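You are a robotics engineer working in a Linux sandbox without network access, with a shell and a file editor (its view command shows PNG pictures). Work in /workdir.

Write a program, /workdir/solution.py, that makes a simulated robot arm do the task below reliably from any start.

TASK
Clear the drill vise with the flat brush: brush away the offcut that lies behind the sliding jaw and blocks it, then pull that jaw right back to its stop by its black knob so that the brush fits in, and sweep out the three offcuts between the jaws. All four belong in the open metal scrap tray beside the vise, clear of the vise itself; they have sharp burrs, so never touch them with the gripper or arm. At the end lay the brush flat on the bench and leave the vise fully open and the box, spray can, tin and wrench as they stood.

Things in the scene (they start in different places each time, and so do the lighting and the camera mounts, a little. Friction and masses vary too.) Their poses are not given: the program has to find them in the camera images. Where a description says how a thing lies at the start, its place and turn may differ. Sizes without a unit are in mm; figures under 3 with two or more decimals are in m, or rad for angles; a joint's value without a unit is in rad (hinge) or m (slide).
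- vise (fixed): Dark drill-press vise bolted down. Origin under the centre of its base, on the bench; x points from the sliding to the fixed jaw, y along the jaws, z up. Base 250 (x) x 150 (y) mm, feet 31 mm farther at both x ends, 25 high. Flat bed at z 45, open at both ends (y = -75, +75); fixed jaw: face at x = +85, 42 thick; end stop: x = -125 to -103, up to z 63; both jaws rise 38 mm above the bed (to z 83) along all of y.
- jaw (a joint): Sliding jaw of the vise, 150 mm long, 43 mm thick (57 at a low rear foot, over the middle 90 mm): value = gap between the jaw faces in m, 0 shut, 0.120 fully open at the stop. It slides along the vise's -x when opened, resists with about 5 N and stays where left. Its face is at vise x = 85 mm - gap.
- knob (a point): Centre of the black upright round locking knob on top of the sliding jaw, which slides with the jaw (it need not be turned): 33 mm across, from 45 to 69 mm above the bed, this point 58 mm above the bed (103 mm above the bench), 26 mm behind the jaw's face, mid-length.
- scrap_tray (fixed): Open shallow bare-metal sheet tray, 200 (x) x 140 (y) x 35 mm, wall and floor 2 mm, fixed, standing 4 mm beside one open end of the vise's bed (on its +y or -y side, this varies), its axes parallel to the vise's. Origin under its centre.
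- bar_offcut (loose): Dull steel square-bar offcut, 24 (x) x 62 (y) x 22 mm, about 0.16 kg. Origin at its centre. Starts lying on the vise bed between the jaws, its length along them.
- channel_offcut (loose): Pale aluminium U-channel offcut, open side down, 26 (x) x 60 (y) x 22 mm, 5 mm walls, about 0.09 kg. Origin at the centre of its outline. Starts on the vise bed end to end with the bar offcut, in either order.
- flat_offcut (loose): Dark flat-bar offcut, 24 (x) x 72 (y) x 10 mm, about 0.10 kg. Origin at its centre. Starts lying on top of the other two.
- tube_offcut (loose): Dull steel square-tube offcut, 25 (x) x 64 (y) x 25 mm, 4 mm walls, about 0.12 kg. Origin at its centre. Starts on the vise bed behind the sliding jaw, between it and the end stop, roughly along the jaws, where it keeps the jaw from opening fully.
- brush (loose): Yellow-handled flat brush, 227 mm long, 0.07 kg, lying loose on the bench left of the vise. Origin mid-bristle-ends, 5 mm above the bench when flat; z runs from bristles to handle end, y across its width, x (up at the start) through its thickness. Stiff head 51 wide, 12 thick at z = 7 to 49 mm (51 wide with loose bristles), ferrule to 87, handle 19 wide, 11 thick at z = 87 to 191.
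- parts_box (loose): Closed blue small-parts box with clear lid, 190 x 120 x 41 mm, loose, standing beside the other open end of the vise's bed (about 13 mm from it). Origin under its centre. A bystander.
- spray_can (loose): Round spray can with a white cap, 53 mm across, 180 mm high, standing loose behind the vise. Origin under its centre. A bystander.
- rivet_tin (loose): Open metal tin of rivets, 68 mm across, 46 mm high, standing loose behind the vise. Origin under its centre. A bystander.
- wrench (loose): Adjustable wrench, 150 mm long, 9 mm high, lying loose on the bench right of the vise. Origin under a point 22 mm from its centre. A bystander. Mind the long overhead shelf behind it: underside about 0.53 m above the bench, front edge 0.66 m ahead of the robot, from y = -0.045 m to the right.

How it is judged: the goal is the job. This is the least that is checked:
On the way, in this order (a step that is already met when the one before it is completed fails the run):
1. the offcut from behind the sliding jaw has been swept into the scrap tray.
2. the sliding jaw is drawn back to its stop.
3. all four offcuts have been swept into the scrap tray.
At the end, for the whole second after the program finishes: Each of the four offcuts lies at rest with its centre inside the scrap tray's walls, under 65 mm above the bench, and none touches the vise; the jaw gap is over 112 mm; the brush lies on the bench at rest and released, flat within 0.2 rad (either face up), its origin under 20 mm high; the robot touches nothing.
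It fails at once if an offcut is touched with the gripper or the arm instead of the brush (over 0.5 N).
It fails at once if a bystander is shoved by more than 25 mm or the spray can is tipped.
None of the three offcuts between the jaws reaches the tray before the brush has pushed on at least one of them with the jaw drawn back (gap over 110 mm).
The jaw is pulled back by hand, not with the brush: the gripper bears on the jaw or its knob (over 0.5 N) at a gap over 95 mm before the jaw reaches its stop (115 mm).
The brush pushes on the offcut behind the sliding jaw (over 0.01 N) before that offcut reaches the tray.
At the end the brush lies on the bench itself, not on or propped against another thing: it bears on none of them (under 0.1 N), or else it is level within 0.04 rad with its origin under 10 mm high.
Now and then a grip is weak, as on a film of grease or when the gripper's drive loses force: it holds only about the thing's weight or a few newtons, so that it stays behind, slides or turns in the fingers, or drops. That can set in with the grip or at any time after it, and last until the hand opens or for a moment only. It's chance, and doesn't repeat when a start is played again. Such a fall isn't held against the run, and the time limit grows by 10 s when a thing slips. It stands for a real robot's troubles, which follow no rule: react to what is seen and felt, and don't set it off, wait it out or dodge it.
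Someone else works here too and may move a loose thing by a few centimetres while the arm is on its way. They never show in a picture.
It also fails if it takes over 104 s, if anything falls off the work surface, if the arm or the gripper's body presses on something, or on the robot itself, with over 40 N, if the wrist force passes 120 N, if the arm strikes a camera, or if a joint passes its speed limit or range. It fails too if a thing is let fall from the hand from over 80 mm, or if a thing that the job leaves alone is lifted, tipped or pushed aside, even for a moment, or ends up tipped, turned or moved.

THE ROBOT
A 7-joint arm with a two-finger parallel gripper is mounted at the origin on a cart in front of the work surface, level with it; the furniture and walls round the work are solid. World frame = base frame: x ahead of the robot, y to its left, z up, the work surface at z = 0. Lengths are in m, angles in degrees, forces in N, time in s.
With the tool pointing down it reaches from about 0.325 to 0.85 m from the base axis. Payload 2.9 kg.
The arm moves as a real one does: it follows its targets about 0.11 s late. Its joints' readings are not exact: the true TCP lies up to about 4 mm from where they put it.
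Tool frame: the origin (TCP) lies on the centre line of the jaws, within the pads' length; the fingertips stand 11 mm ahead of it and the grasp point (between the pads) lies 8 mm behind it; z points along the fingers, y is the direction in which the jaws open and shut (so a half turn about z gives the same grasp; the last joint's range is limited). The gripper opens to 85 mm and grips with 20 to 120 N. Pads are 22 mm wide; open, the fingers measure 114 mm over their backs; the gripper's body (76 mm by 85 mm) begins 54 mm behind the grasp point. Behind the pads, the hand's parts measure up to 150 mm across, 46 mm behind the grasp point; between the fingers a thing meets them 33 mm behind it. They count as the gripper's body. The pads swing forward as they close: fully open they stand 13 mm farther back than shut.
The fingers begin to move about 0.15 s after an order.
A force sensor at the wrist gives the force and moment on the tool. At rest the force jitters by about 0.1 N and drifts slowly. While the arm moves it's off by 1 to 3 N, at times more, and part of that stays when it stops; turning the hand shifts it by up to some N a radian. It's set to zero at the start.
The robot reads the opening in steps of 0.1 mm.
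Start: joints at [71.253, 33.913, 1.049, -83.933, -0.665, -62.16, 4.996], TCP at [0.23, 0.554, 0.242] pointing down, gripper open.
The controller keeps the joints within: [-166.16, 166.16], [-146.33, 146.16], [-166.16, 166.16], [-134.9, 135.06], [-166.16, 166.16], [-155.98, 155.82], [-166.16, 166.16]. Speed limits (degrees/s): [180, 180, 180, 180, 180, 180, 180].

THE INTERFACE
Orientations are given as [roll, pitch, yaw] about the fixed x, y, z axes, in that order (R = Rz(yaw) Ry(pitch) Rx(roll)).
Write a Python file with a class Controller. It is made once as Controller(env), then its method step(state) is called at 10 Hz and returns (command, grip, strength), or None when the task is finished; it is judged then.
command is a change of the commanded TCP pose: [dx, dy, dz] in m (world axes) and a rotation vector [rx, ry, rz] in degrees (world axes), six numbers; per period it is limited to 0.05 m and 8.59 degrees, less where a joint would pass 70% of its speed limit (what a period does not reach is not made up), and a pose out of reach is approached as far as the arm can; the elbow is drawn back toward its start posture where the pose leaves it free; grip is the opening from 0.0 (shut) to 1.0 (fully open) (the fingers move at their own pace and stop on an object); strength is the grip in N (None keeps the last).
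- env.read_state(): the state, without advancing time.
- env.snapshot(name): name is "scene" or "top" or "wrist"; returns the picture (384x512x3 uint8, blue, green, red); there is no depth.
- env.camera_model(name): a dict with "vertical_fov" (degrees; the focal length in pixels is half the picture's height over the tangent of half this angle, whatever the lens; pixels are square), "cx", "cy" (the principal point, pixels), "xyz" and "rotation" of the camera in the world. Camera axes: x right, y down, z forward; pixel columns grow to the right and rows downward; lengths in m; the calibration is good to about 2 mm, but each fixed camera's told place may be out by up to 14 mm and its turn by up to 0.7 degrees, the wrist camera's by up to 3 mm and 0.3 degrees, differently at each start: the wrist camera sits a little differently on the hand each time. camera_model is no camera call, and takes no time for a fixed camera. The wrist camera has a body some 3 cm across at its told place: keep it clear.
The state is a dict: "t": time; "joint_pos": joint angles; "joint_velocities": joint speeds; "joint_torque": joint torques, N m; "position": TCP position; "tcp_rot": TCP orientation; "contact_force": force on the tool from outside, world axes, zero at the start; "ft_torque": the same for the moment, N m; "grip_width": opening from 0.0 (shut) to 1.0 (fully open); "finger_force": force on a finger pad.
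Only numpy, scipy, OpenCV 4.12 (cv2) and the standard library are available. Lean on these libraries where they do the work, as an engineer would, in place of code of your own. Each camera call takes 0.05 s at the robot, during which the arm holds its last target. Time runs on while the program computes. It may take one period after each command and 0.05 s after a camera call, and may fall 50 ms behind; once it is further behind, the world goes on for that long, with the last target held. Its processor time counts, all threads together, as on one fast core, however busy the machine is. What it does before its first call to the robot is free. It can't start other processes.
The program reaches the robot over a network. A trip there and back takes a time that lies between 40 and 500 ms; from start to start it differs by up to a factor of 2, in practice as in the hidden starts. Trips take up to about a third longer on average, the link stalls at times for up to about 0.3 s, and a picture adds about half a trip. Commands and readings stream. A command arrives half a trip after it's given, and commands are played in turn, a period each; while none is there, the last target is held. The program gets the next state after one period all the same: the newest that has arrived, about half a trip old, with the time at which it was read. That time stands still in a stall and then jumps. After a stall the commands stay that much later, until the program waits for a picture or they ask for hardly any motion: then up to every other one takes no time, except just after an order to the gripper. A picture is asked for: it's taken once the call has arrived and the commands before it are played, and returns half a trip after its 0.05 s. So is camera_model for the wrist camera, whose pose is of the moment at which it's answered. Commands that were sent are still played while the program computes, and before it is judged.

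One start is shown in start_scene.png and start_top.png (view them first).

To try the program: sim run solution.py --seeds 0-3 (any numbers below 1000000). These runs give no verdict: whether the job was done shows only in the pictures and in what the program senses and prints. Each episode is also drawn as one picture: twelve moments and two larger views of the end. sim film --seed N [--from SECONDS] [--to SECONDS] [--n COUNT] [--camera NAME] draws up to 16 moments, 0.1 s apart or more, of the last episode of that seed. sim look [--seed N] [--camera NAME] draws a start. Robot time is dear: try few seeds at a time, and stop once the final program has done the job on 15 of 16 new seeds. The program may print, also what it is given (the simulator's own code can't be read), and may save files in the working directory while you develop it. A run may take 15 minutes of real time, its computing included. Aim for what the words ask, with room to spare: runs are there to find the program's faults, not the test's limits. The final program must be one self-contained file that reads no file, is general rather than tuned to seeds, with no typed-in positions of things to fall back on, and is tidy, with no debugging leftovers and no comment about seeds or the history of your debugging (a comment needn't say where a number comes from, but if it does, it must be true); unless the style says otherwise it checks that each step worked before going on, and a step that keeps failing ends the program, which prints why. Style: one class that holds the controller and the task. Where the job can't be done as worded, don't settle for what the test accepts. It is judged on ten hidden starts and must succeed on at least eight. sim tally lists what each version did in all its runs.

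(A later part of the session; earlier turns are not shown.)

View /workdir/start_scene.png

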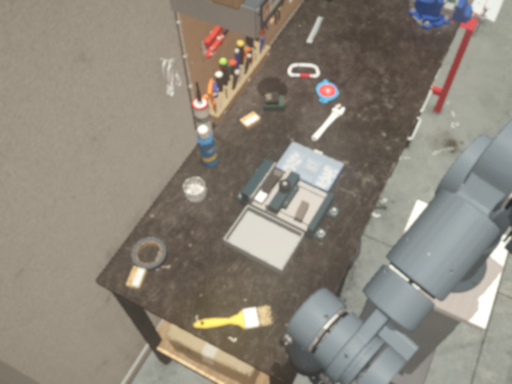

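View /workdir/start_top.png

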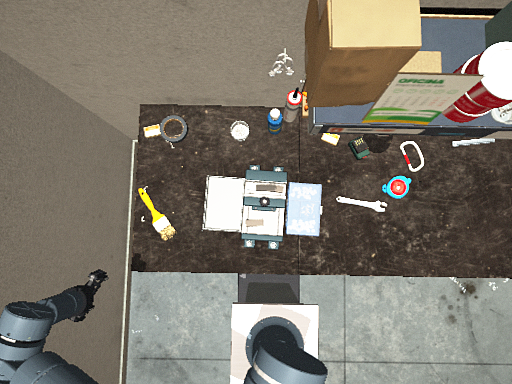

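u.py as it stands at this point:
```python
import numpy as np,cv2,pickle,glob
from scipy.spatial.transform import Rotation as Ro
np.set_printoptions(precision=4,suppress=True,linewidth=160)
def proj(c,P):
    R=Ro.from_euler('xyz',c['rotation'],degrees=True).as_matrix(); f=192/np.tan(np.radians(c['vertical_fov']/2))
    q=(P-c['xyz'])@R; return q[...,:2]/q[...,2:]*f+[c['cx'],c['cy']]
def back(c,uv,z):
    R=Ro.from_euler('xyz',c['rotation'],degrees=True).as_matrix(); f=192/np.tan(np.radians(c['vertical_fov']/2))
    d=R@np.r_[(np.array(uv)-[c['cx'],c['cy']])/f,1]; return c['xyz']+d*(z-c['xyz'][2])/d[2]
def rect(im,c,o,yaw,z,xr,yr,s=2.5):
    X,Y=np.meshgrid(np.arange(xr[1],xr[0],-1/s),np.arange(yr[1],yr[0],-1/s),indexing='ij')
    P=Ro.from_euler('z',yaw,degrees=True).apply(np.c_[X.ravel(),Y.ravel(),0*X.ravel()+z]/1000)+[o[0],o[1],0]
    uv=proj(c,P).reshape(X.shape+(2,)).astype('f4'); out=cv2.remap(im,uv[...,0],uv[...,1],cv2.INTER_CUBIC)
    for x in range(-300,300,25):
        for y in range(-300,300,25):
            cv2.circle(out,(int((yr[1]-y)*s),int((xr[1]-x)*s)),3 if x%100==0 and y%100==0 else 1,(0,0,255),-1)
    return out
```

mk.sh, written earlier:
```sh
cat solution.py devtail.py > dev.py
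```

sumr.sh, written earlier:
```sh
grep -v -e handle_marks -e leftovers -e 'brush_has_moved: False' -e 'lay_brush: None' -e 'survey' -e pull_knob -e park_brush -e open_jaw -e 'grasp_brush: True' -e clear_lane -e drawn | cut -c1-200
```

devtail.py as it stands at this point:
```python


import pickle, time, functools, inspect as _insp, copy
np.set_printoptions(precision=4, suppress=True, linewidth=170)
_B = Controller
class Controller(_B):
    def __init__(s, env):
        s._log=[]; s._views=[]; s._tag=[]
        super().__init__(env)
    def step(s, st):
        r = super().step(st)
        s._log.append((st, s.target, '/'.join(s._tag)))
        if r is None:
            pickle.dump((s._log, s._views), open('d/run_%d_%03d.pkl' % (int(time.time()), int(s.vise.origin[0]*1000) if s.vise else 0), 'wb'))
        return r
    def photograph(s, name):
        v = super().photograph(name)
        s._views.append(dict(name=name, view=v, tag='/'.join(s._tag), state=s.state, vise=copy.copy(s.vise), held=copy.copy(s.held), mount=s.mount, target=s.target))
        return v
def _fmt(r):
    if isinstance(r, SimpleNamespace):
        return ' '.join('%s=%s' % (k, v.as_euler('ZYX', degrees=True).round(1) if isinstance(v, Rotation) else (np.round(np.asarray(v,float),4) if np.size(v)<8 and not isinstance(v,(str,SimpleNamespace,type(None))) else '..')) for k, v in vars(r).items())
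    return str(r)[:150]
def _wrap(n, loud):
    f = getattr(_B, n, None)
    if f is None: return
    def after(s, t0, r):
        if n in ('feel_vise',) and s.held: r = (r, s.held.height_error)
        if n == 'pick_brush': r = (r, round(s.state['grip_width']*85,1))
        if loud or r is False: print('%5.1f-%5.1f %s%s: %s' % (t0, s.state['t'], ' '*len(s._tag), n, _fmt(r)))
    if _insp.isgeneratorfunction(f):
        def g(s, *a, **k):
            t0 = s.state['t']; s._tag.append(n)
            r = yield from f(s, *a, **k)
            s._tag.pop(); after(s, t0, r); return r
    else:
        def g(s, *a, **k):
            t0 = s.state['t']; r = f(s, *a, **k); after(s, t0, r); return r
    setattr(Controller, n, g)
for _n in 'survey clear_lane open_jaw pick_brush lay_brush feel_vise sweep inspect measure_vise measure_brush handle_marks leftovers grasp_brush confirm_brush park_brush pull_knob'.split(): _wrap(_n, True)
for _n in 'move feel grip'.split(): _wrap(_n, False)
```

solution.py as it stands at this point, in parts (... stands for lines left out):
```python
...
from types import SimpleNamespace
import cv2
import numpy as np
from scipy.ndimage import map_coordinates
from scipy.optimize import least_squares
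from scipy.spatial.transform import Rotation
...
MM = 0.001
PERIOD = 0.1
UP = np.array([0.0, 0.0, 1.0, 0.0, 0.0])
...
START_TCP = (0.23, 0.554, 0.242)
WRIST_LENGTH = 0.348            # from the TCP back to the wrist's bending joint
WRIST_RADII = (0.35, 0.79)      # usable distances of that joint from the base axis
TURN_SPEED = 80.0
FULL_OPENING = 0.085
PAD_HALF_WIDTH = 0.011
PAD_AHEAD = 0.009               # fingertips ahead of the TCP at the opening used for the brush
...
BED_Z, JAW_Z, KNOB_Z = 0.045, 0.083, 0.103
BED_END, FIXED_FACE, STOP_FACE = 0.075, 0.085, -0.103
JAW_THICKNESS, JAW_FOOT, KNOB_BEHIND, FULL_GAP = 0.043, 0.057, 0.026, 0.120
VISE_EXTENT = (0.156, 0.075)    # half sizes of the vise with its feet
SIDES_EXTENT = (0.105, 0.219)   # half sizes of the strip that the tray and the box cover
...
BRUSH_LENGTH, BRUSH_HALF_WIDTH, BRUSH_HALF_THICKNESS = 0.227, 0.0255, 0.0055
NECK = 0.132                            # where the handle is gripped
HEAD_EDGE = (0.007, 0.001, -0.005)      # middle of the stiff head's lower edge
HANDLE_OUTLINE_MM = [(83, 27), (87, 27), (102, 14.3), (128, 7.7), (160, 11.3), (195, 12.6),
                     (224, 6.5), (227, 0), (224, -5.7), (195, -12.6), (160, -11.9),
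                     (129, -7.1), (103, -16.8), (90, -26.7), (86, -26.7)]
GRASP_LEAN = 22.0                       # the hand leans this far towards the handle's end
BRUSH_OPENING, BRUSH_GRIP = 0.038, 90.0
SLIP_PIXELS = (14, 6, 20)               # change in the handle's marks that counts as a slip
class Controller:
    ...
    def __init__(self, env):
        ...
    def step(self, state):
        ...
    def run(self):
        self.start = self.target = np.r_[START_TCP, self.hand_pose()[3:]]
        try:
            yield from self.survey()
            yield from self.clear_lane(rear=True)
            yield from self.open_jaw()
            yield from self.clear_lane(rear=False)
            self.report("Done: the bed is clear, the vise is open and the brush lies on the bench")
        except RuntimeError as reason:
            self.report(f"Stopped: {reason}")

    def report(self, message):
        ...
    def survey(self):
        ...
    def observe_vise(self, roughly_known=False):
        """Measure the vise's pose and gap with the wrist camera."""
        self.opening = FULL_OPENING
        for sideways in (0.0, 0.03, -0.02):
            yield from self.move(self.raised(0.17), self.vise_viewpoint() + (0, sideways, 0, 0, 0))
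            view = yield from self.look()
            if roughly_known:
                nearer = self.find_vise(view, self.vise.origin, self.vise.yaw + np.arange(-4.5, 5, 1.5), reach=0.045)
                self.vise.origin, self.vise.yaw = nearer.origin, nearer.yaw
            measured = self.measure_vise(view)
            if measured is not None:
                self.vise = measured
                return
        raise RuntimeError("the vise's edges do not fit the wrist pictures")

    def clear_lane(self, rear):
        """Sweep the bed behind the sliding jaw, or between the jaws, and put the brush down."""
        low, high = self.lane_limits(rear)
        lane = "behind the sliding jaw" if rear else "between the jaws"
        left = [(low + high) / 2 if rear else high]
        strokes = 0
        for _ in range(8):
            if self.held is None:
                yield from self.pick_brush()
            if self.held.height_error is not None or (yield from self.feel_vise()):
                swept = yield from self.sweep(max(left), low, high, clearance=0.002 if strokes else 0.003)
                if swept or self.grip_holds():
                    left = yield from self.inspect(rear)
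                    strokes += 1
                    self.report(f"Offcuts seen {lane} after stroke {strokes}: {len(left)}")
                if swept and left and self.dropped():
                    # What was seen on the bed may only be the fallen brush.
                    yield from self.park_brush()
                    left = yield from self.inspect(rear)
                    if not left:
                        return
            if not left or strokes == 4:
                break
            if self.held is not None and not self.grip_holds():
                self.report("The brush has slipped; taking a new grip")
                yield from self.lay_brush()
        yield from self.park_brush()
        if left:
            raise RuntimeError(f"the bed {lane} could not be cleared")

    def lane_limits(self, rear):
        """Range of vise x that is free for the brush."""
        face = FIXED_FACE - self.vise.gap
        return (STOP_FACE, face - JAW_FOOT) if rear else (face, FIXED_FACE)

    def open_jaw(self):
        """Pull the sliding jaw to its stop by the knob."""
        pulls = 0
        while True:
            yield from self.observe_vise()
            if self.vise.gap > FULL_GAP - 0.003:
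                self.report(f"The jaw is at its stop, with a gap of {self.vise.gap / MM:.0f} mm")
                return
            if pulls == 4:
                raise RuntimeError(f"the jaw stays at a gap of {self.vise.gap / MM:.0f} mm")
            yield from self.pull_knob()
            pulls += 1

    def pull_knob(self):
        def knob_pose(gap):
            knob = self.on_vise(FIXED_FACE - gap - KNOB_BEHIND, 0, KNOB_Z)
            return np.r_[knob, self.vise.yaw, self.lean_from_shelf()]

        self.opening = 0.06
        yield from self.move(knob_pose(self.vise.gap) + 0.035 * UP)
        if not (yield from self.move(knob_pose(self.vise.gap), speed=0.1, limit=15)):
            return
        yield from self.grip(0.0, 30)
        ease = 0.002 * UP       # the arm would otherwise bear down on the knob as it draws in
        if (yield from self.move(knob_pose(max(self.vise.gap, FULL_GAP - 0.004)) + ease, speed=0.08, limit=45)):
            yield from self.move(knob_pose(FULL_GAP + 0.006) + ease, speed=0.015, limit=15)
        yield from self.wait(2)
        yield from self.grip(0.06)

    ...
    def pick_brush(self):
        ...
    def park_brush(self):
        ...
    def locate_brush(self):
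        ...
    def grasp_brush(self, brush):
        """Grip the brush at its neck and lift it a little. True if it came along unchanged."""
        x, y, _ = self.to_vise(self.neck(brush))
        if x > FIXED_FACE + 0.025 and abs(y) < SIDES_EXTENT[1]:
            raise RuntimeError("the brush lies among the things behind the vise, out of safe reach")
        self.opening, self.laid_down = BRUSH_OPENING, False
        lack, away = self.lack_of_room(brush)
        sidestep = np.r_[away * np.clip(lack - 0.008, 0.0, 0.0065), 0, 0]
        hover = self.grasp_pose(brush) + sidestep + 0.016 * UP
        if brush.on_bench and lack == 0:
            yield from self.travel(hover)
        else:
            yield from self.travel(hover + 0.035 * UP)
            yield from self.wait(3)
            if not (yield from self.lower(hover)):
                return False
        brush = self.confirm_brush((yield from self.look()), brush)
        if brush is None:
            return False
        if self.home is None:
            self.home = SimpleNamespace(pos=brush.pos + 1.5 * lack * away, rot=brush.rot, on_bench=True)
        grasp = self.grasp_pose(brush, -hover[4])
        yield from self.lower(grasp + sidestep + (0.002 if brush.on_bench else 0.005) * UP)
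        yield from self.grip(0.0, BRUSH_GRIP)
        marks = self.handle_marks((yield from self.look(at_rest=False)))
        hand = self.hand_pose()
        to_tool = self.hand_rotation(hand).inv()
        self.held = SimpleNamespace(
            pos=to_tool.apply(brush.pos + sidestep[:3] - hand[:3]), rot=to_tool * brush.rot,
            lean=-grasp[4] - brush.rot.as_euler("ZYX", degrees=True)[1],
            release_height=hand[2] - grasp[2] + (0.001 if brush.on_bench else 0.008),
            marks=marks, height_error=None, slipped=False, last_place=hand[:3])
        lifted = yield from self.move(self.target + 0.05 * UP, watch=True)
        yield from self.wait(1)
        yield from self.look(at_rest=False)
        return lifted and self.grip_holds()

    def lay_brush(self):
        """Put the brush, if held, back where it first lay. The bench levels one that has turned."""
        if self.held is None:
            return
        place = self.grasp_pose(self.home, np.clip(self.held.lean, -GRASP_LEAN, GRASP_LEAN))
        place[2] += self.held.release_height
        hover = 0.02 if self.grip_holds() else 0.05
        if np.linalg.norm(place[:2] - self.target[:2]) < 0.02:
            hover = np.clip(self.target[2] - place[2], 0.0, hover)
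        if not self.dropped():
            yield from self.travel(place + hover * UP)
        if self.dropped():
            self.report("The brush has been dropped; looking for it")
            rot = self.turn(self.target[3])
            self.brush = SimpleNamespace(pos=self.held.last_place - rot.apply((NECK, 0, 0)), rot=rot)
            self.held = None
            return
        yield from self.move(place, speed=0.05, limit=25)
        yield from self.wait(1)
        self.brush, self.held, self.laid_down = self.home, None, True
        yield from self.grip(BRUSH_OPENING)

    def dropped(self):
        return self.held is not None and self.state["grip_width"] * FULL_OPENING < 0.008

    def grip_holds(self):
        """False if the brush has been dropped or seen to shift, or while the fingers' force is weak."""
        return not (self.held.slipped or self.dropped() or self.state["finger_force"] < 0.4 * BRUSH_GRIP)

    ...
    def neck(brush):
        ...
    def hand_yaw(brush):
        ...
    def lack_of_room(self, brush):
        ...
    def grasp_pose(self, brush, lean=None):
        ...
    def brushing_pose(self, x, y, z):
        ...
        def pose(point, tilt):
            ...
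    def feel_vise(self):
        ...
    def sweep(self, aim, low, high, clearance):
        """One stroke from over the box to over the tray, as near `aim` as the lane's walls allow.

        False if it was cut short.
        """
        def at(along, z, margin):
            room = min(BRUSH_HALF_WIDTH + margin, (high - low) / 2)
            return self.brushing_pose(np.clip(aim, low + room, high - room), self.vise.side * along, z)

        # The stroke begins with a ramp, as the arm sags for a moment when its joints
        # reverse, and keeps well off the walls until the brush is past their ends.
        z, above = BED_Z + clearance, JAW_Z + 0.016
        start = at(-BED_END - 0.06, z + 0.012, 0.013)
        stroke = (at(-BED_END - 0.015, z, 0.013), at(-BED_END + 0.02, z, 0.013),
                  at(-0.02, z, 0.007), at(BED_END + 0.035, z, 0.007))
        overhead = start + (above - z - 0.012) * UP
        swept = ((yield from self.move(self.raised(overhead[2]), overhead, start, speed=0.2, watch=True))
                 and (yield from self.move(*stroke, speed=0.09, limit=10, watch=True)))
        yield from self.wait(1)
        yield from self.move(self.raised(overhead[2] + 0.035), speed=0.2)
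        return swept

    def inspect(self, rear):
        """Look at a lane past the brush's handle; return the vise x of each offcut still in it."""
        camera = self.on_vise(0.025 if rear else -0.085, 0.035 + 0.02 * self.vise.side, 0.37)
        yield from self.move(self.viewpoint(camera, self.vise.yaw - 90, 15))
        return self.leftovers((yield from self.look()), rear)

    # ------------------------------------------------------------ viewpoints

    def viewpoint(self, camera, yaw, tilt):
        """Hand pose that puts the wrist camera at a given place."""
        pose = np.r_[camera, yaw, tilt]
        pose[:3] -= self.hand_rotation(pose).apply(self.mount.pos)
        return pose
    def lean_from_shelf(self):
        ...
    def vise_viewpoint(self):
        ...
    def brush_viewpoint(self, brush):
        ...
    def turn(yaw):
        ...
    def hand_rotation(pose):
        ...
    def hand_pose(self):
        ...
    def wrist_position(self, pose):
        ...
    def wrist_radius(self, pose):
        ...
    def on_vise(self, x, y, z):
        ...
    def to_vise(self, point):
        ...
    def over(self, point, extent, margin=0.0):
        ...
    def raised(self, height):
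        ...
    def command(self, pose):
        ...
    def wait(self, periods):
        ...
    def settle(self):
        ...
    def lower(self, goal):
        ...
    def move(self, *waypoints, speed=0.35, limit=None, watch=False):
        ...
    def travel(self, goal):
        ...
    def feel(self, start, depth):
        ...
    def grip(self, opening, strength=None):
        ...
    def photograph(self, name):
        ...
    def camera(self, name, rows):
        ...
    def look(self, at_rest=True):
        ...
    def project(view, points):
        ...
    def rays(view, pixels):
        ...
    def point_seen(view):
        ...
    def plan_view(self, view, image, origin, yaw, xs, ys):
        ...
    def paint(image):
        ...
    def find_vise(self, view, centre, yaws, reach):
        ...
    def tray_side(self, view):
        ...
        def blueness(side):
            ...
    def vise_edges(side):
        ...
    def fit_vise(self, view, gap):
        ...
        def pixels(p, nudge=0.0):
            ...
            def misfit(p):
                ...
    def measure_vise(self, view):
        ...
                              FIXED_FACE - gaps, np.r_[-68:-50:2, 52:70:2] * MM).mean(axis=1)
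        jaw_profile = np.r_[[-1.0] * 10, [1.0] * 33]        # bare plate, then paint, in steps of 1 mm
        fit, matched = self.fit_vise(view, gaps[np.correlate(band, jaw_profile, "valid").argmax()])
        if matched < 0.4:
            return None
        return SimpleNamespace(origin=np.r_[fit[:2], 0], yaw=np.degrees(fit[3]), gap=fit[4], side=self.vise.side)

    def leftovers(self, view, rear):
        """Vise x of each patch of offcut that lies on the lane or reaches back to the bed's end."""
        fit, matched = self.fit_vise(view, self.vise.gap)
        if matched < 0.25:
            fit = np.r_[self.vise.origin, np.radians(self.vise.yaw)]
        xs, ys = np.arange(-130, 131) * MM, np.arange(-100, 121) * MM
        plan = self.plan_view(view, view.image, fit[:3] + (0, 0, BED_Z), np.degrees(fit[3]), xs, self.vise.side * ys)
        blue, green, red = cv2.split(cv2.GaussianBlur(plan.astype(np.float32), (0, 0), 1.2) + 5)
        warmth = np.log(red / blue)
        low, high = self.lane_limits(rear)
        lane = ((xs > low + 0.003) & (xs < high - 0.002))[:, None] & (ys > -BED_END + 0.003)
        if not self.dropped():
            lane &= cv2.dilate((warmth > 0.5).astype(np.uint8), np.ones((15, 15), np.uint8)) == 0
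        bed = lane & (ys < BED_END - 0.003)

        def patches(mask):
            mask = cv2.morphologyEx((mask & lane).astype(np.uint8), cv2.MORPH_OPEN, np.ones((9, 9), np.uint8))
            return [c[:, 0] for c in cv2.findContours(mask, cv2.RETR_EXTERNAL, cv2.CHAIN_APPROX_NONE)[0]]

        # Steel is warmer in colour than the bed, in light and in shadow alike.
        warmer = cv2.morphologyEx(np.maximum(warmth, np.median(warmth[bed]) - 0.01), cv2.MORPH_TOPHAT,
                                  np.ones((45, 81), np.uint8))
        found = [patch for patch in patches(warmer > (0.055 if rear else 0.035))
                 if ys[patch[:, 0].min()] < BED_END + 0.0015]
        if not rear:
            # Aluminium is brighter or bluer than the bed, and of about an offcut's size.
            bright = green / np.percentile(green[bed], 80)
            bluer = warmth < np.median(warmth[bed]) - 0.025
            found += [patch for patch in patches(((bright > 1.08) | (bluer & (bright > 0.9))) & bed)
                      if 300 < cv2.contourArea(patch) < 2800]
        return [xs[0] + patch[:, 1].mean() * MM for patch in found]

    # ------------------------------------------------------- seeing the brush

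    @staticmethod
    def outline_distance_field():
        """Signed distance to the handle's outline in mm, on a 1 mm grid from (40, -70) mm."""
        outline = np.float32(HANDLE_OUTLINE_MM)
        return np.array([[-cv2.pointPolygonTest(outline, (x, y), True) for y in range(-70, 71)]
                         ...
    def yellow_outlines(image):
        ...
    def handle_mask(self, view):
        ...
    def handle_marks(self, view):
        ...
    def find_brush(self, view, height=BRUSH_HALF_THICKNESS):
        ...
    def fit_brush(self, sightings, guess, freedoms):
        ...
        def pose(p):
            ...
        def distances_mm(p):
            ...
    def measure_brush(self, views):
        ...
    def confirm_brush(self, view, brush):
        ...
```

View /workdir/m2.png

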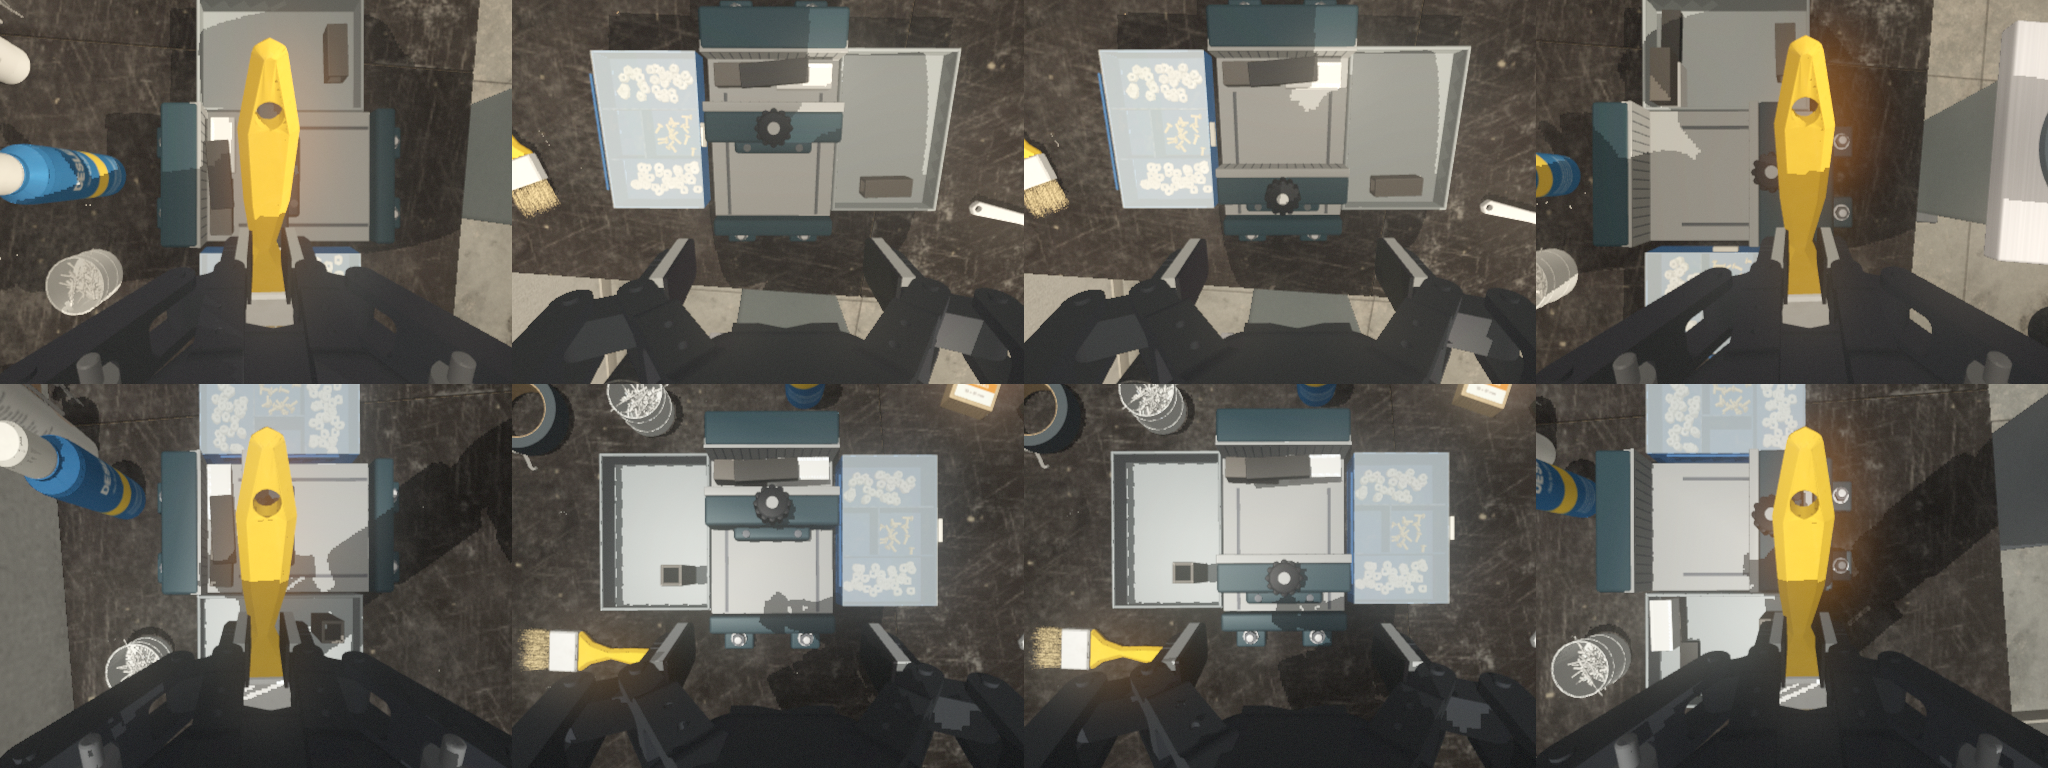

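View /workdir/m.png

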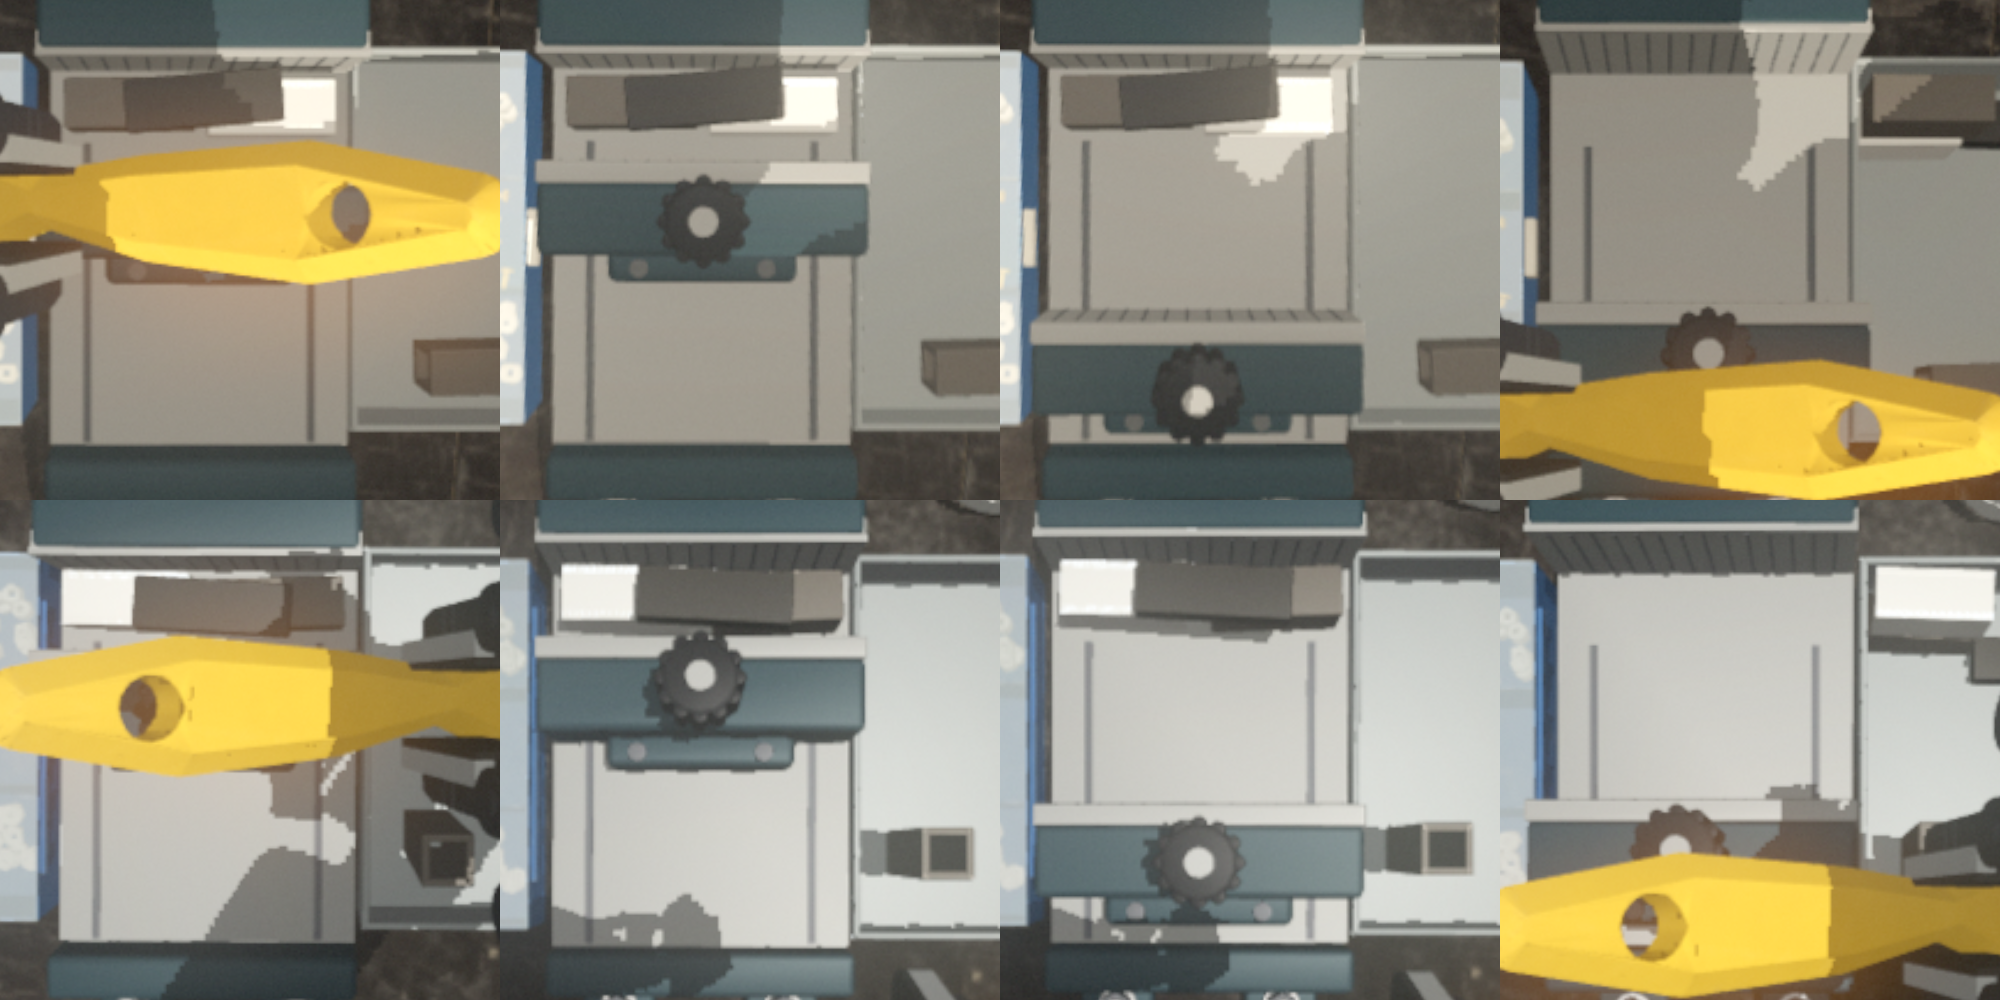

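```bash
cd /workdir && cat > mkset.py <<'E'
from u import *
import solution as S
C=S.Controller(None);MM=.001
out=[]
for f in sorted(glob.glob('d/run*')):
    try: log,vs=pickle.load(open(f,'rb'))
    except Exception: continue
    first=next((v['vise'] for v in vs if v['vise'] is not None and hasattr(v['vise'],'gap')),None)
    for i,v in enumerate(vs):
        if v['name']!='wrist': continue
        if v['tag']=='survey': vise=first;kind='survey'
        elif 'inspect' in v['tag']: vise=v['vise'];kind='inspect'
        elif v['tag']=='open_jaw': vise=v['vise'];kind='open'
        else: continue
        C.vise=vise
        if kind!='inspect':
            vise=C.measure_vise(v['view'])
            if vise is None: print('nofit',f,i);continue
            C.vise=vise
        opened=vise.gap>0.11
        fit,m=C.fit_vise(v['view'],vise.gap)
        if m<0.25: fit=np.r_[vise.origin,np.radians(vise.yaw)]
        xs, ys = np.arange(-130, 131) * MM, np.arange(-100, 121) * MM
        plan=C.plan_view(v['view'],v['view'].image,fit[:3]+(0,0,.045),np.degrees(fit[3]),xs,vise.side*ys)
        if kind=='survey': cases=[(True,True)]
        elif kind=='inspect': cases=[(not opened,False)]
        else: cases=[(False,True)] if opened else [(True,False)]
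        for rear,truth in cases: out.append(dict(id=f[-12:-4]+'_%d'%i,kind=kind,rear=rear,truth=truth,plan=plan,lim=C.lane_limits(rear),view=v['view'],vise=vise))
pickle.dump(out,open('set.pkl','wb'));print(len(out))
E
python3 mkset.py
cat > t_det.py <<'E'
from u import *
import sys
MM=.001;BED_END=.075
S=pickle.load(open('set.pkl','rb'))
xs, ys = np.arange(-130, 131) * MM, np.arange(-100, 121) * MM
def score(c,gamma):
    im=cv2.GaussianBlur(c['plan'].astype(np.float32),(0,0),1.2)+5
    b,g,r=cv2.split(im); warmth=np.log(r/b)
    low,high=c['lim']
    lane=((xs>low+0.003)&(xs<high-0.002))[:,None]&(ys>-BED_END+0.003)
    lane&=cv2.dilate((warmth>0.5).astype(np.uint8),np.ones((15,15),np.uint8))==0
    bed=lane&(ys<BED_END-0.003)
    if gamma==0:
        w=cv2.morphologyEx(np.maximum(warmth,np.median(warmth[bed])-0.01),cv2.MORPH_TOPHAT,np.ones((45,81),np.uint8))
    else:
        R,B=(r/255)**gamma,(b/255)**gamma
        k=np.percentile((R/B)[bed],25)
        D=np.maximum(R-k*B,0).astype(np.float32)
        w=cv2.morphologyEx(D,cv2.MORPH_TOPHAT,np.ones((45,81),np.uint8))/(k*B)/gamma
    return w.astype(np.float32),lane,bed
if __name__=='__main__':
  for gamma in (0,1,1.5,2.2):
    for K in ((9,9),(15,15)):
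      res={}
      for c in S:
        w,lane,bed=score(c,gamma)
        e=cv2.erode(w*lane,np.ones(K,np.uint8))[:,ys<BED_END+K[1]/2000].max()
        res.setdefault((c['rear'],c['truth'],c['kind']),[]).append((round(float(e),3),c['id']))
      print('gamma',gamma,K)
      for k,v in sorted(res.items()): print('   ',k,len(v),sorted(v,reverse=not k[1])[:4])
E
python3 t_det.py
```

```text
91
gamma 0 (9, 9)
    (False, False, 'inspect') 17 [(0.027, '5066_610_15'), (0.021, '3161_503_25'), (0.02, '5060_504_15'), (0.015, '3398_489_19')]
    (False, True, 'open') 18 [(0.068, '5060_504_10'), (0.077, '0751_563_10'), (0.083, '3161_503_13'), (0.087, '0812_556_10')]
    (True, False, 'inspect') 19 [(0.321, '2279_500_11'), (0.098, '5066_610_7'), (0.039, '0751_563_7'), (0.027, '1542_522_7')]
    (True, False, 'open') 18 [(0.024, '1846_553_9'), (0.016, '3161_503_12'), (0.014, '9973_610_9'), (0.014, '2592_582_9')]
    (True, True, 'survey') 19 [(0.063, '0751_563_1'), (0.065, '4410_566_1'), (0.068, '5066_610_1'), (0.082, '1542_522_1')]
gamma 0 (15, 15)
    (False, False, 'inspect') 17 [(0.013, '5060_504_15'), (0.012, '1846_553_36'), (0.012, '0771_572_16'), (0.012, '0377_578_16')]
    (False, True, 'open') 18 [(0.062, '5060_504_10'), (0.075, '0751_563_10'), (0.08, '2279_500_24'), (0.081, '3161_503_13')]
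    (True, False, 'inspect') 19 [(0.308, '2279_500_11'), (0.08, '5066_610_7'), (0.024, '0751_563_7'), (0.022, '5060_504_7')]
    (True, False, 'open') 18 [(0.018, '1846_553_9'), (0.013, '3161_503_12'), (0.012, '0777_570_9'), (0.011, '5066_610_9')]
    (True, True, 'survey') 19 [(0.056, '0751_563_1'), (0.063, '4410_566_1'), (0.067, '5066_610_1'), (0.071, '5060_504_1')]
gamma 1 (9, 9)
    (False, False, 'inspect') 17 [(0.026, '5066_610_15'), (0.015, '5060_504_15'), (0.014, '3161_503_25'), (0.009, '3398_489_19')]
    (False, True, 'open') 18 [(0.063, '5060_504_10'), (0.072, '0751_563_10'), (0.081, '0812_556_10'), (0.082, '2279_500_24')]
    (True, False, 'inspect') 19 [(0.372, '2279_500_11'), (0.09, '5066_610_7'), (0.04, '0751_563_7'), (0.026, '5060_504_7')]
    (True, False, 'open') 18 [(0.019, '0777_570_9'), (0.017, '1846_553_9'), (0.012, '3161_503_12'), (0.01, '3398_489_9')]
    (True, True, 'survey') 19 [(0.063, '0751_563_1'), (0.065, '4410_566_1'), (0.068, '5066_610_1'), (0.084, '0074_632_1')]
gamma 1 (15, 15)
    (False, False, 'inspect') 17 [(0.009, '5060_504_15'), (0.006, '5066_610_15'), (0.006, '3398_489_19'), (0.006, '3161_503_25')]
    (False, True, 'open') 18 [(0.057, '5060_504_10'), (0.07, '0751_563_10'), (0.075, '2279_500_24'), (0.077, '0812_556_10')]
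    (True, False, 'inspect') 19 [(0.353, '2279_500_11'), (0.071, '5066_610_7'), (0.024, '5060_504_7'), (0.024, '0751_563_7')]
    (True, False, 'open') 18 [(0.017, '0777_570_9'), (0.012, '1846_553_9'), (0.009, '3161_503_12'), (0.006, '3398_489_9')]
    (True, True, 'survey') 19 [(0.056, '0751_563_1'), (0.063, '4410_566_1'), (0.067, '5066_610_1'), (0.072, '5060_504_1')]
gamma 1.5 (9, 9)
    (False, False, 'inspect') 17 [(0.026, '5066_610_15'), (0.015, '5060_504_15'), (0.014, '3161_503_25'), (0.009, '3398_489_19')]
    (False, True, 'open') 18 [(0.064, '5060_504_10'), (0.073, '0751_563_10'), (0.083, '0812_556_10'), (0.083, '2279_500_24')]
    (True, False, 'inspect') 19 [(0.405, '2279_500_11'), (0.083, '5066_610_7'), (0.04, '0751_563_7'), (0.026, '5060_504_7')]
    (True, False, 'open') 18 [(0.019, '0777_570_9'), (0.017, '1846_553_9'), (0.012, '3161_503_12'), (0.01, '3398_489_9')]
    (True, True, 'survey') 19 [(0.064, '0751_563_1'), (0.066, '4410_566_1'), (0.07, '5066_610_1'), (0.086, '0074_632_1')]
gamma 1.5 (15, 15)
    (False, False, 'inspect') 17 [(0.009, '5060_504_15'), (0.006, '5066_610_15'), (0.006, '3398_489_19'), (0.006, '3161_503_25')]
    (False, True, 'open') 18 [(0.058, '5060_504_10'), (0.071, '0751_563_10'), (0.077, '2279_500_24'), (0.079, '0812_556_10')]
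    (True, False, 'inspect') 19 [(0.383, '2279_500_11'), (0.064, '5066_610_7'), (0.024, '5060_504_7'), (0.024, '0751_563_7')]
    (True, False, 'open') 18 [(0.017, '0777_570_9'), (0.012, '1846_553_9'), (0.009, '3161_503_12'), (0.006, '3398_489_9')]
    (True, True, 'survey') 19 [(0.056, '0751_563_1'), (0.064, '4410_566_1'), (0.069, '5066_610_1'), (0.074, '5060_504_1')]
gamma 2.2 (9, 9)
    (False, False, 'inspect') 17 [(0.026, '5066_610_15'), (0.015, '5060_504_15'), (0.014, '3161_503_25'), (0.009, '3398_489_19')]
    (False, True, 'open') 18 [(0.066, '5060_504_10'), (0.075, '0751_563_10'), (0.085, '0812_556_10'), (0.086, '2279_500_24')]
    (True, False, 'inspect') 19 [(0.457, '2279_500_11'), (0.067, '5066_610_7'), (0.04, '0751_563_7'), (0.028, '5060_504_7')]
    (True, False, 'open') 18 [(0.02, '0777_570_9'), (0.017, '1846_553_9'), (0.013, '3161_503_12'), (0.01, '3398_489_9')]
    (True, True, 'survey') 19 [(0.065, '0751_563_1'), (0.068, '4410_566_1'), (0.071, '5066_610_1'), (0.088, '0074_632_1')]
gamma 2.2 (15, 15)
    (False, False, 'inspect') 17 [(0.009, '5060_504_15'), (0.006, '5066_610_15'), (0.006, '3398_489_19'), (0.006, '3161_503_25')]
    (False, True, 'open') 18 [(0.059, '5060_504_10'), (0.073, '0751_563_10'), (0.079, '2279_500_24'), (0.081, '0812_556_10')]
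    (True, False, 'inspect') 19 [(0.43, '2279_500_11'), (0.05, '5066_610_7'), (0.025, '5060_504_7'), (0.024, '0751_563_7')]
    (True, False, 'open') 18 [(0.017, '0777_570_9'), (0.012, '1846_553_9'), (0.009, '3161_503_12'), (0.006, '3398_489_9')]
    (True, True, 'survey') 19 [(0.058, '0751_563_1'), (0.066, '4410_566_1'), (0.07, '5066_610_1'), (0.076, '5060_504_1')]
```

```bash
cd /workdir && cp solution.py v18.py && python3 - <<'E'
from u import *
for k in (-1,-2,-4,-5):
    log,vs=pickle.load(open(sorted(glob.glob('d/run*'))[k],'rb'))
    import solution as S
    C=S.Controller(None)
    for v in vs:
        if 'inspect' in v['tag']:
            C.vise=v['vise'];print(C.vise.side,C.to_vise(v['target'][:3]).round(3),v['target'][3:].round(1))
E
python3 - <<'E'
s=open('/workdir/solution.py').read()
def rep(a,b):
    global s
    assert s.count(a)==1,(a,s.count(a))
    s=s.replace(a,b)
def between(a,b,new):
    global s
    i=s.index(a);j=s.index(b,i)
    s=s[:i]+new+s[j:]
rep('''            yield from self.clear_lane(rear=False)
''','''            yield from self.clear_lane(rear=False)
            yield from self.open_jaw()      # in case the sweeping has nudged it
''')
rep('''        """Measure the vise's pose and gap with the wrist camera."""''','''        """Measure the vise's pose and gap with the wrist camera, and return the picture."""''')
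rep('''                self.vise = measured
                return
''','''                self.vise = measured
                return view
''')
between('    def clear_lane(','    def lane_limits(','''    def clear_lane(self, rear):
        """Sweep the bed behind the sliding jaw, or between the jaws, put the brush down and check."""
        lane = "behind the sliding jaw" if rear else "between the jaws"
        low, high = self.lane_limits(rear)
        aims = [(low + high) / 2 if rear else high]
        for clearance in (0.003, 0.002):
            while aims:
                aim = max(aims)
                yield from self.brush_along(aim, low, high, clearance)
                aims = [x for x in aims if x < aim - BRUSH_HALF_WIDTH]
            yield from self.park_brush()
            aims = self.leftovers((yield from self.observe_vise()), rear)
            self.report(f"Offcuts left {lane}: {len(aims)}; jaw gap {self.vise.gap / MM:.0f} mm")
            if not aims:
                return
        raise RuntimeError(f"the bed {lane} could not be cleared")

    def brush_along(self, aim, low, high, clearance):
        """Get one full stroke done, with a new grip whenever the brush slips."""
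        for _ in range(4):
            if self.held is None:
                yield from self.pick_brush()
            ready = self.held.height_error is not None or (yield from self.feel_vise())
            swept = ready and (yield from self.sweep(aim, low, high, clearance))
            if self.over(self.target[:3], SIDES_EXTENT):
                yield from self.withdraw()
            if not self.grip_holds():
                self.report("The grip on the brush has given way; putting it down")
                yield from self.lay_brush()
            elif not swept:
                self.report("The stroke was cut short; trying again")
                self.held.height_error = None
            if swept:
                return

''')
between('    def open_jaw(','    def pull_knob(','''    def open_jaw(self):
        """Pull the sliding jaw to its stop by the knob."""
        pulls = 0
        while self.vise.gap < FULL_GAP - 0.003:
            if pulls == 4:
                raise RuntimeError(f"the jaw stays at a gap of {self.vise.gap / MM:.0f} mm")
            yield from self.pull_knob()
            yield from self.observe_vise()
            pulls += 1

''')
between('''        yield from self.wait(1)
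        yield from self.move(self.raised(overhead[2] + 0.035), speed=0.2)''','    # ------------------------------------------------------------ viewpoints','''        yield from self.wait(1)
        return swept

    def withdraw(self):
        """Lift the brush clear of the vise and see whether it still sits right in the hand."""
        lifted = self.raised(self.brushing_pose(0, 0, JAW_Z + 0.05)[2])
        yield from self.move(lifted, speed=0.2)
        yield from self.move(np.r_[self.on_vise(-0.03, 0.1, 0.26), self.vise.yaw - 90, 15])
        if self.grip_holds():
            yield from self.look(at_rest=False)

''')
between('    def leftovers(','    # ------------------------------------------------------- seeing the brush','''    def leftovers(self, view, rear):
        """Vise x of each offcut that lies on the lane or reaches back to the bed's end."""
        xs, ys = np.arange(-130, 131) * MM, np.arange(-100, 121) * MM
        plan = self.plan_view(view, view.image, self.on_vise(0, 0, BED_Z), self.vise.yaw, xs, self.vise.side * ys)
        blue, green, red = cv2.split(cv2.GaussianBlur(plan.astype(np.float32), (0, 0), 1.2) + 5)
        warmth = np.log(red / blue)
        low, high = self.lane_limits(rear)
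        lane = ((xs > low + 0.003) & (xs < high - 0.002))[:, None] & (ys > -BED_END + 0.003)
        bed = lane & (ys < BED_END - 0.003)

        def patches(mask):
            mask = cv2.morphologyEx((mask & lane).astype(np.uint8), cv2.MORPH_OPEN, np.ones((9, 9), np.uint8))
            return [c[:, 0] for c in cv2.findContours(mask, cv2.RETR_EXTERNAL, cv2.CHAIN_APPROX_NONE)[0]]

        def oblong(patch):
            short, long = sorted(cv2.minAreaRect(patch)[1])
            return 18 < short < 42 and 25 < long < 75 and cv2.contourArea(patch) > 0.88 * short * long

        # Steel is warmer in colour than the bed, in light and in shadow alike.
        warmer = cv2.morphologyEx(np.maximum(warmth, np.median(warmth[bed]) - 0.01), cv2.MORPH_TOPHAT,
                                  np.ones((45, 81), np.uint8))
        found = [patch for patch in patches(warmer > 0.04) if ys[patch[:, 0].min()] < BED_END + 0.0015]
        if not rear:
            # Aluminium is brighter or bluer than the bed; its shape tells it from a patch of light.
            bright = green / np.percentile(green[bed], 80)
            bluer = warmth < np.median(warmth[bed]) - 0.025
            found += filter(oblong, patches(((bright > 1.08) | (bluer & (bright > 0.9))) & bed))
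        return [xs[0] + patch[:, 1].mean() * MM for patch in found]

''')
open('/workdir/solution.py','w').write(s)
E
cat > t_left.py <<'E'
from u import *
import solution as S, copy
C=S.Controller(None);MM=.001
for c in pickle.load(open('set.pkl','rb')):
    C.vise=c['vise']
    if c['kind']=='inspect' and c['rear']: continue
    r=C.leftovers(c['view'],c['rear'])
    extra=''
    if c['rear'] and not c['truth']:
        ll=C.lane_limits; C.lane_limits=lambda rear:c['lim']; extra=C.leftovers(c['view'],False); del C.lane_limits
    if bool(r)!=c['truth'] or extra or (c['kind']=='open' and c['truth']): print(c['id'],c['kind'],c['rear'],c['truth'],np.round(r,3),extra)
E
python3 t_left.py
```

```text
1 [0.022 0.088 0.225] [-94.6  15. ]
1 [-0.088  0.088  0.225] [-94.4  15. ]
-1 [0.022 0.048 0.225] [-85.2  15. ]
-1 [-0.088  0.048  0.225] [-85.3  15. ]
1 [0.022 0.088 0.225] [-104.3   15. ]
1 [-0.088  0.088  0.225] [-104.3   15. ]
1 [0.022 0.088 0.225] [-96.7  15. ]
1 [-0.088  0.088  0.225] [-96.5  15. ]
9973_610_10 open False True [0.071 0.072] 
0074_632_10 open False True [0.07] 
0377_578_10 open False True [0.069 0.072] 
0398_555_10 open False True [0.068 0.071] 
0410_632_10 open False True [0.071] 
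0751_563_10 open False True [0.07 0.07] 
0771_572_10 open False True [0.069 0.07 ] 
0777_570_10 open False True [0.07] 
0812_556_10 open False True [0.069] 
1542_522_10 open False True [0.069] 
1846_553_10 open False True [0.071] 
2279_500_24 open False True [0.068 0.07 ] 
2592_582_10 open False True [0.07  0.072] 
3161_503_12 open True False [] [np.float64(-0.08510526315789474)]
3161_503_13 open False True [0.07  0.069] 
3354_568_10 open False True [0.07  0.068] 
3398_489_10 open False True [0.064 0.072 0.068] 
5060_504_10 open False True [0.068] 
5066_610_10 open False True [0.075 0.071]
```

```bash
cd /workdir && sed -i 's/self.on_vise(-0.03, 0.1, 0.26)/self.on_vise(-0.03, 0.08, 0.24)/' solution.py && python3 - <<'E'
from u import *
S=[c for c in pickle.load(open('set.pkl','rb')) if c['kind']=='open' and not c['truth']]
T=[c['plan'][::-1].copy() for c in S]
for t,c in zip(T,S): cv2.putText(t,c['id'],(2,12),0,0.4,(0,0,255),1)
cv2.imwrite('m.png',cv2.resize(np.vstack([np.hstack(T[i:i+6]) for i in (0,6,12)]),None,fx=1.4,fy=1.4))
E
```

View /workdir/m.png

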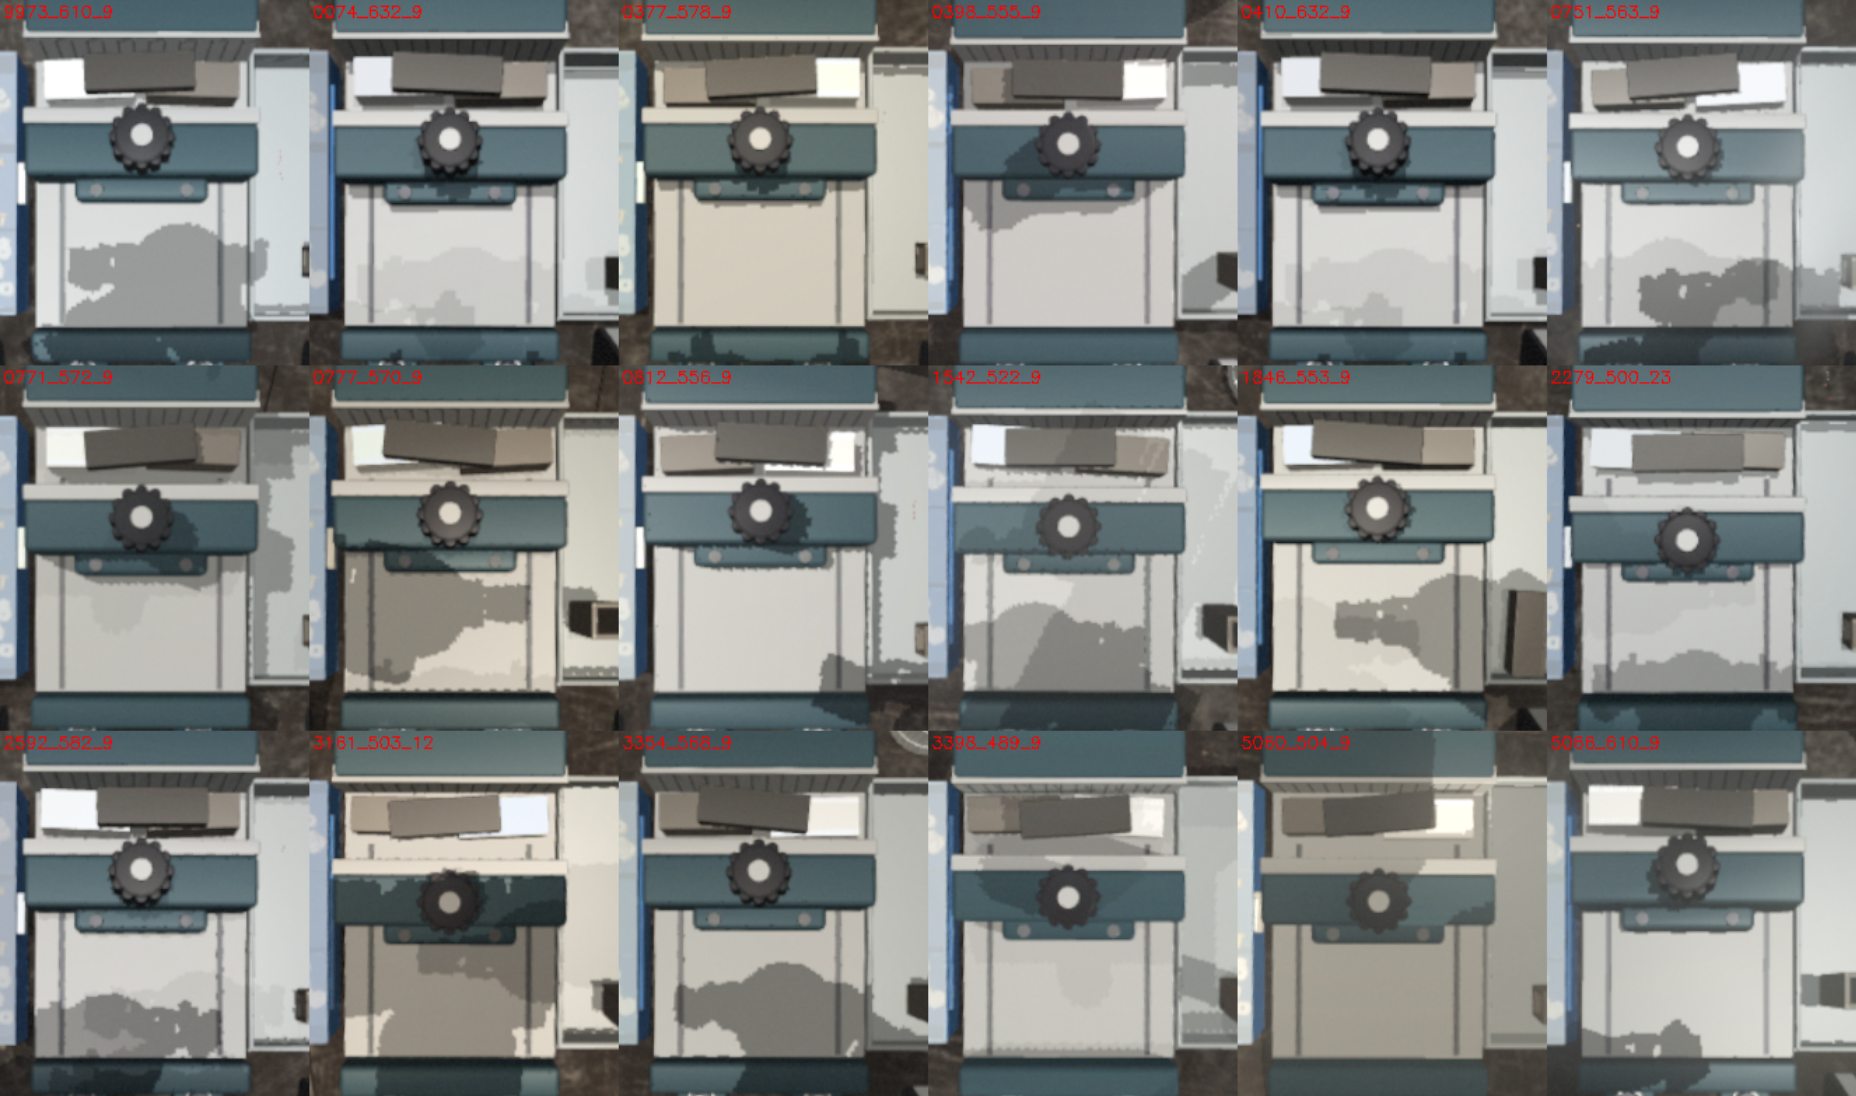

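```bash
cd /workdir && sed -i 's/18 < short < 42 and 25 < long < 75/18 < short < 42 and 40 < long < 75/' solution.py && python3 t_left.py | grep -v "open False True"; sed -i 's/sweep inspect/sweep withdraw/' devtail.py; sh mk.sh; python3 - <<'E'
s=open('dev.py').read()
s=s.replace("at(BED_END + 0.035, z, 0.007))","at(0.01 if high > 0.08 and clearance > 0.0025 else BED_END + 0.035, z, 0.007))")
open('dev3.py','w').write(s)
E
sim run dev3.py --seeds 108 | sh sumr.sh; sim run solution.py --seeds 111
```

```text
seed 108: ran (62.13 s, 0.5 s of it while the program computed)
  peaks (forces smoothed over 0.04 s; joint_speed as a share of its limit): {'wrist_N': 59.14, 'joint_speed': 0.47}; upsets: ['brush was moved 27 mm at 5.2 s']
  printed:
      3.5-  3.5  measure_vise: origin=[0.6113 0.084  0.    ] yaw=-4.4461 gap=0.0416 side=1.0
      7.2-  7.2   measure_brush: pos=[0.4851 0.4449 0.0055] rot=[-99.2   0.    0. ] misfit=0.7615 on_bench=1.0
      3.5- 11.5  pick_brush: (None, 15.7)
     11.5- 16.0  feel_vise: (True, np.float64(-0.002701166889096468))
     16.0- 20.4  sweep: True
     20.4- 22.4  withdraw: None
     26.4- 26.4   measure_brush: pos=[0.4882 0.4445 0.0055] rot=[-100.3    0.     0. ] misfit=0.2989 on_bench=1.0
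     30.1- 30.1  measure_vise: origin=[0.6098 0.0841 0.    ] yaw=-4.6094 gap=0.0417 side=1.0
    [ 30.1 s] Offcuts left behind the sliding jaw: 0; jaw gap 42 mm.
     36.4- 36.4  measure_vise: origin=[0.6107 0.0839 0.    ] yaw=-4.4163 gap=0.1195 side=1.0
     36.4- 43.0  pick_brush: (None, 15.8)
     43.0- 47.4  feel_vise: (True, np.float64(-0.0030960918864099685))
     47.4- 50.8  sweep: True
     50.8- 52.9  withdraw: None
     57.0- 57.0   measure_brush: pos=[0.4888 0.4436 0.0055] rot=[-100.7    0.     0. ] misfit=0.3292 on_bench=1.0
     60.7- 60.7  measure_vise: origin=[0.61  0.084 0.   ] yaw=-4.5319 gap=0.1198 side=1.0
    [ 60.7 s] Offcuts left between the jaws: 0; jaw gap 120 mm.
    [ 60.7 s] Done: the bed is clear, the vise is open and the brush lies on the bench.
1 run
seed 111: ran (64.13 s, 0.2 s of it while the program computed)
  peaks (forces smoothed over 0.04 s; joint_speed as a share of its limit): {'wrist_N': 39.29, 'joint_speed': 0.47}
  printed:
    [ 30.9 s] Offcuts left behind the sliding jaw: 0; jaw gap 47 mm.
    [ 62.8 s] Offcuts left between the jaws: 0; jaw gap 120 mm.
    [ 62.8 s] Done: the bed is clear, the vise is open and the brush lies on the bench.
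seed 111 drawn, picture: /workdir/pics/film_45_111.png
1 run
```

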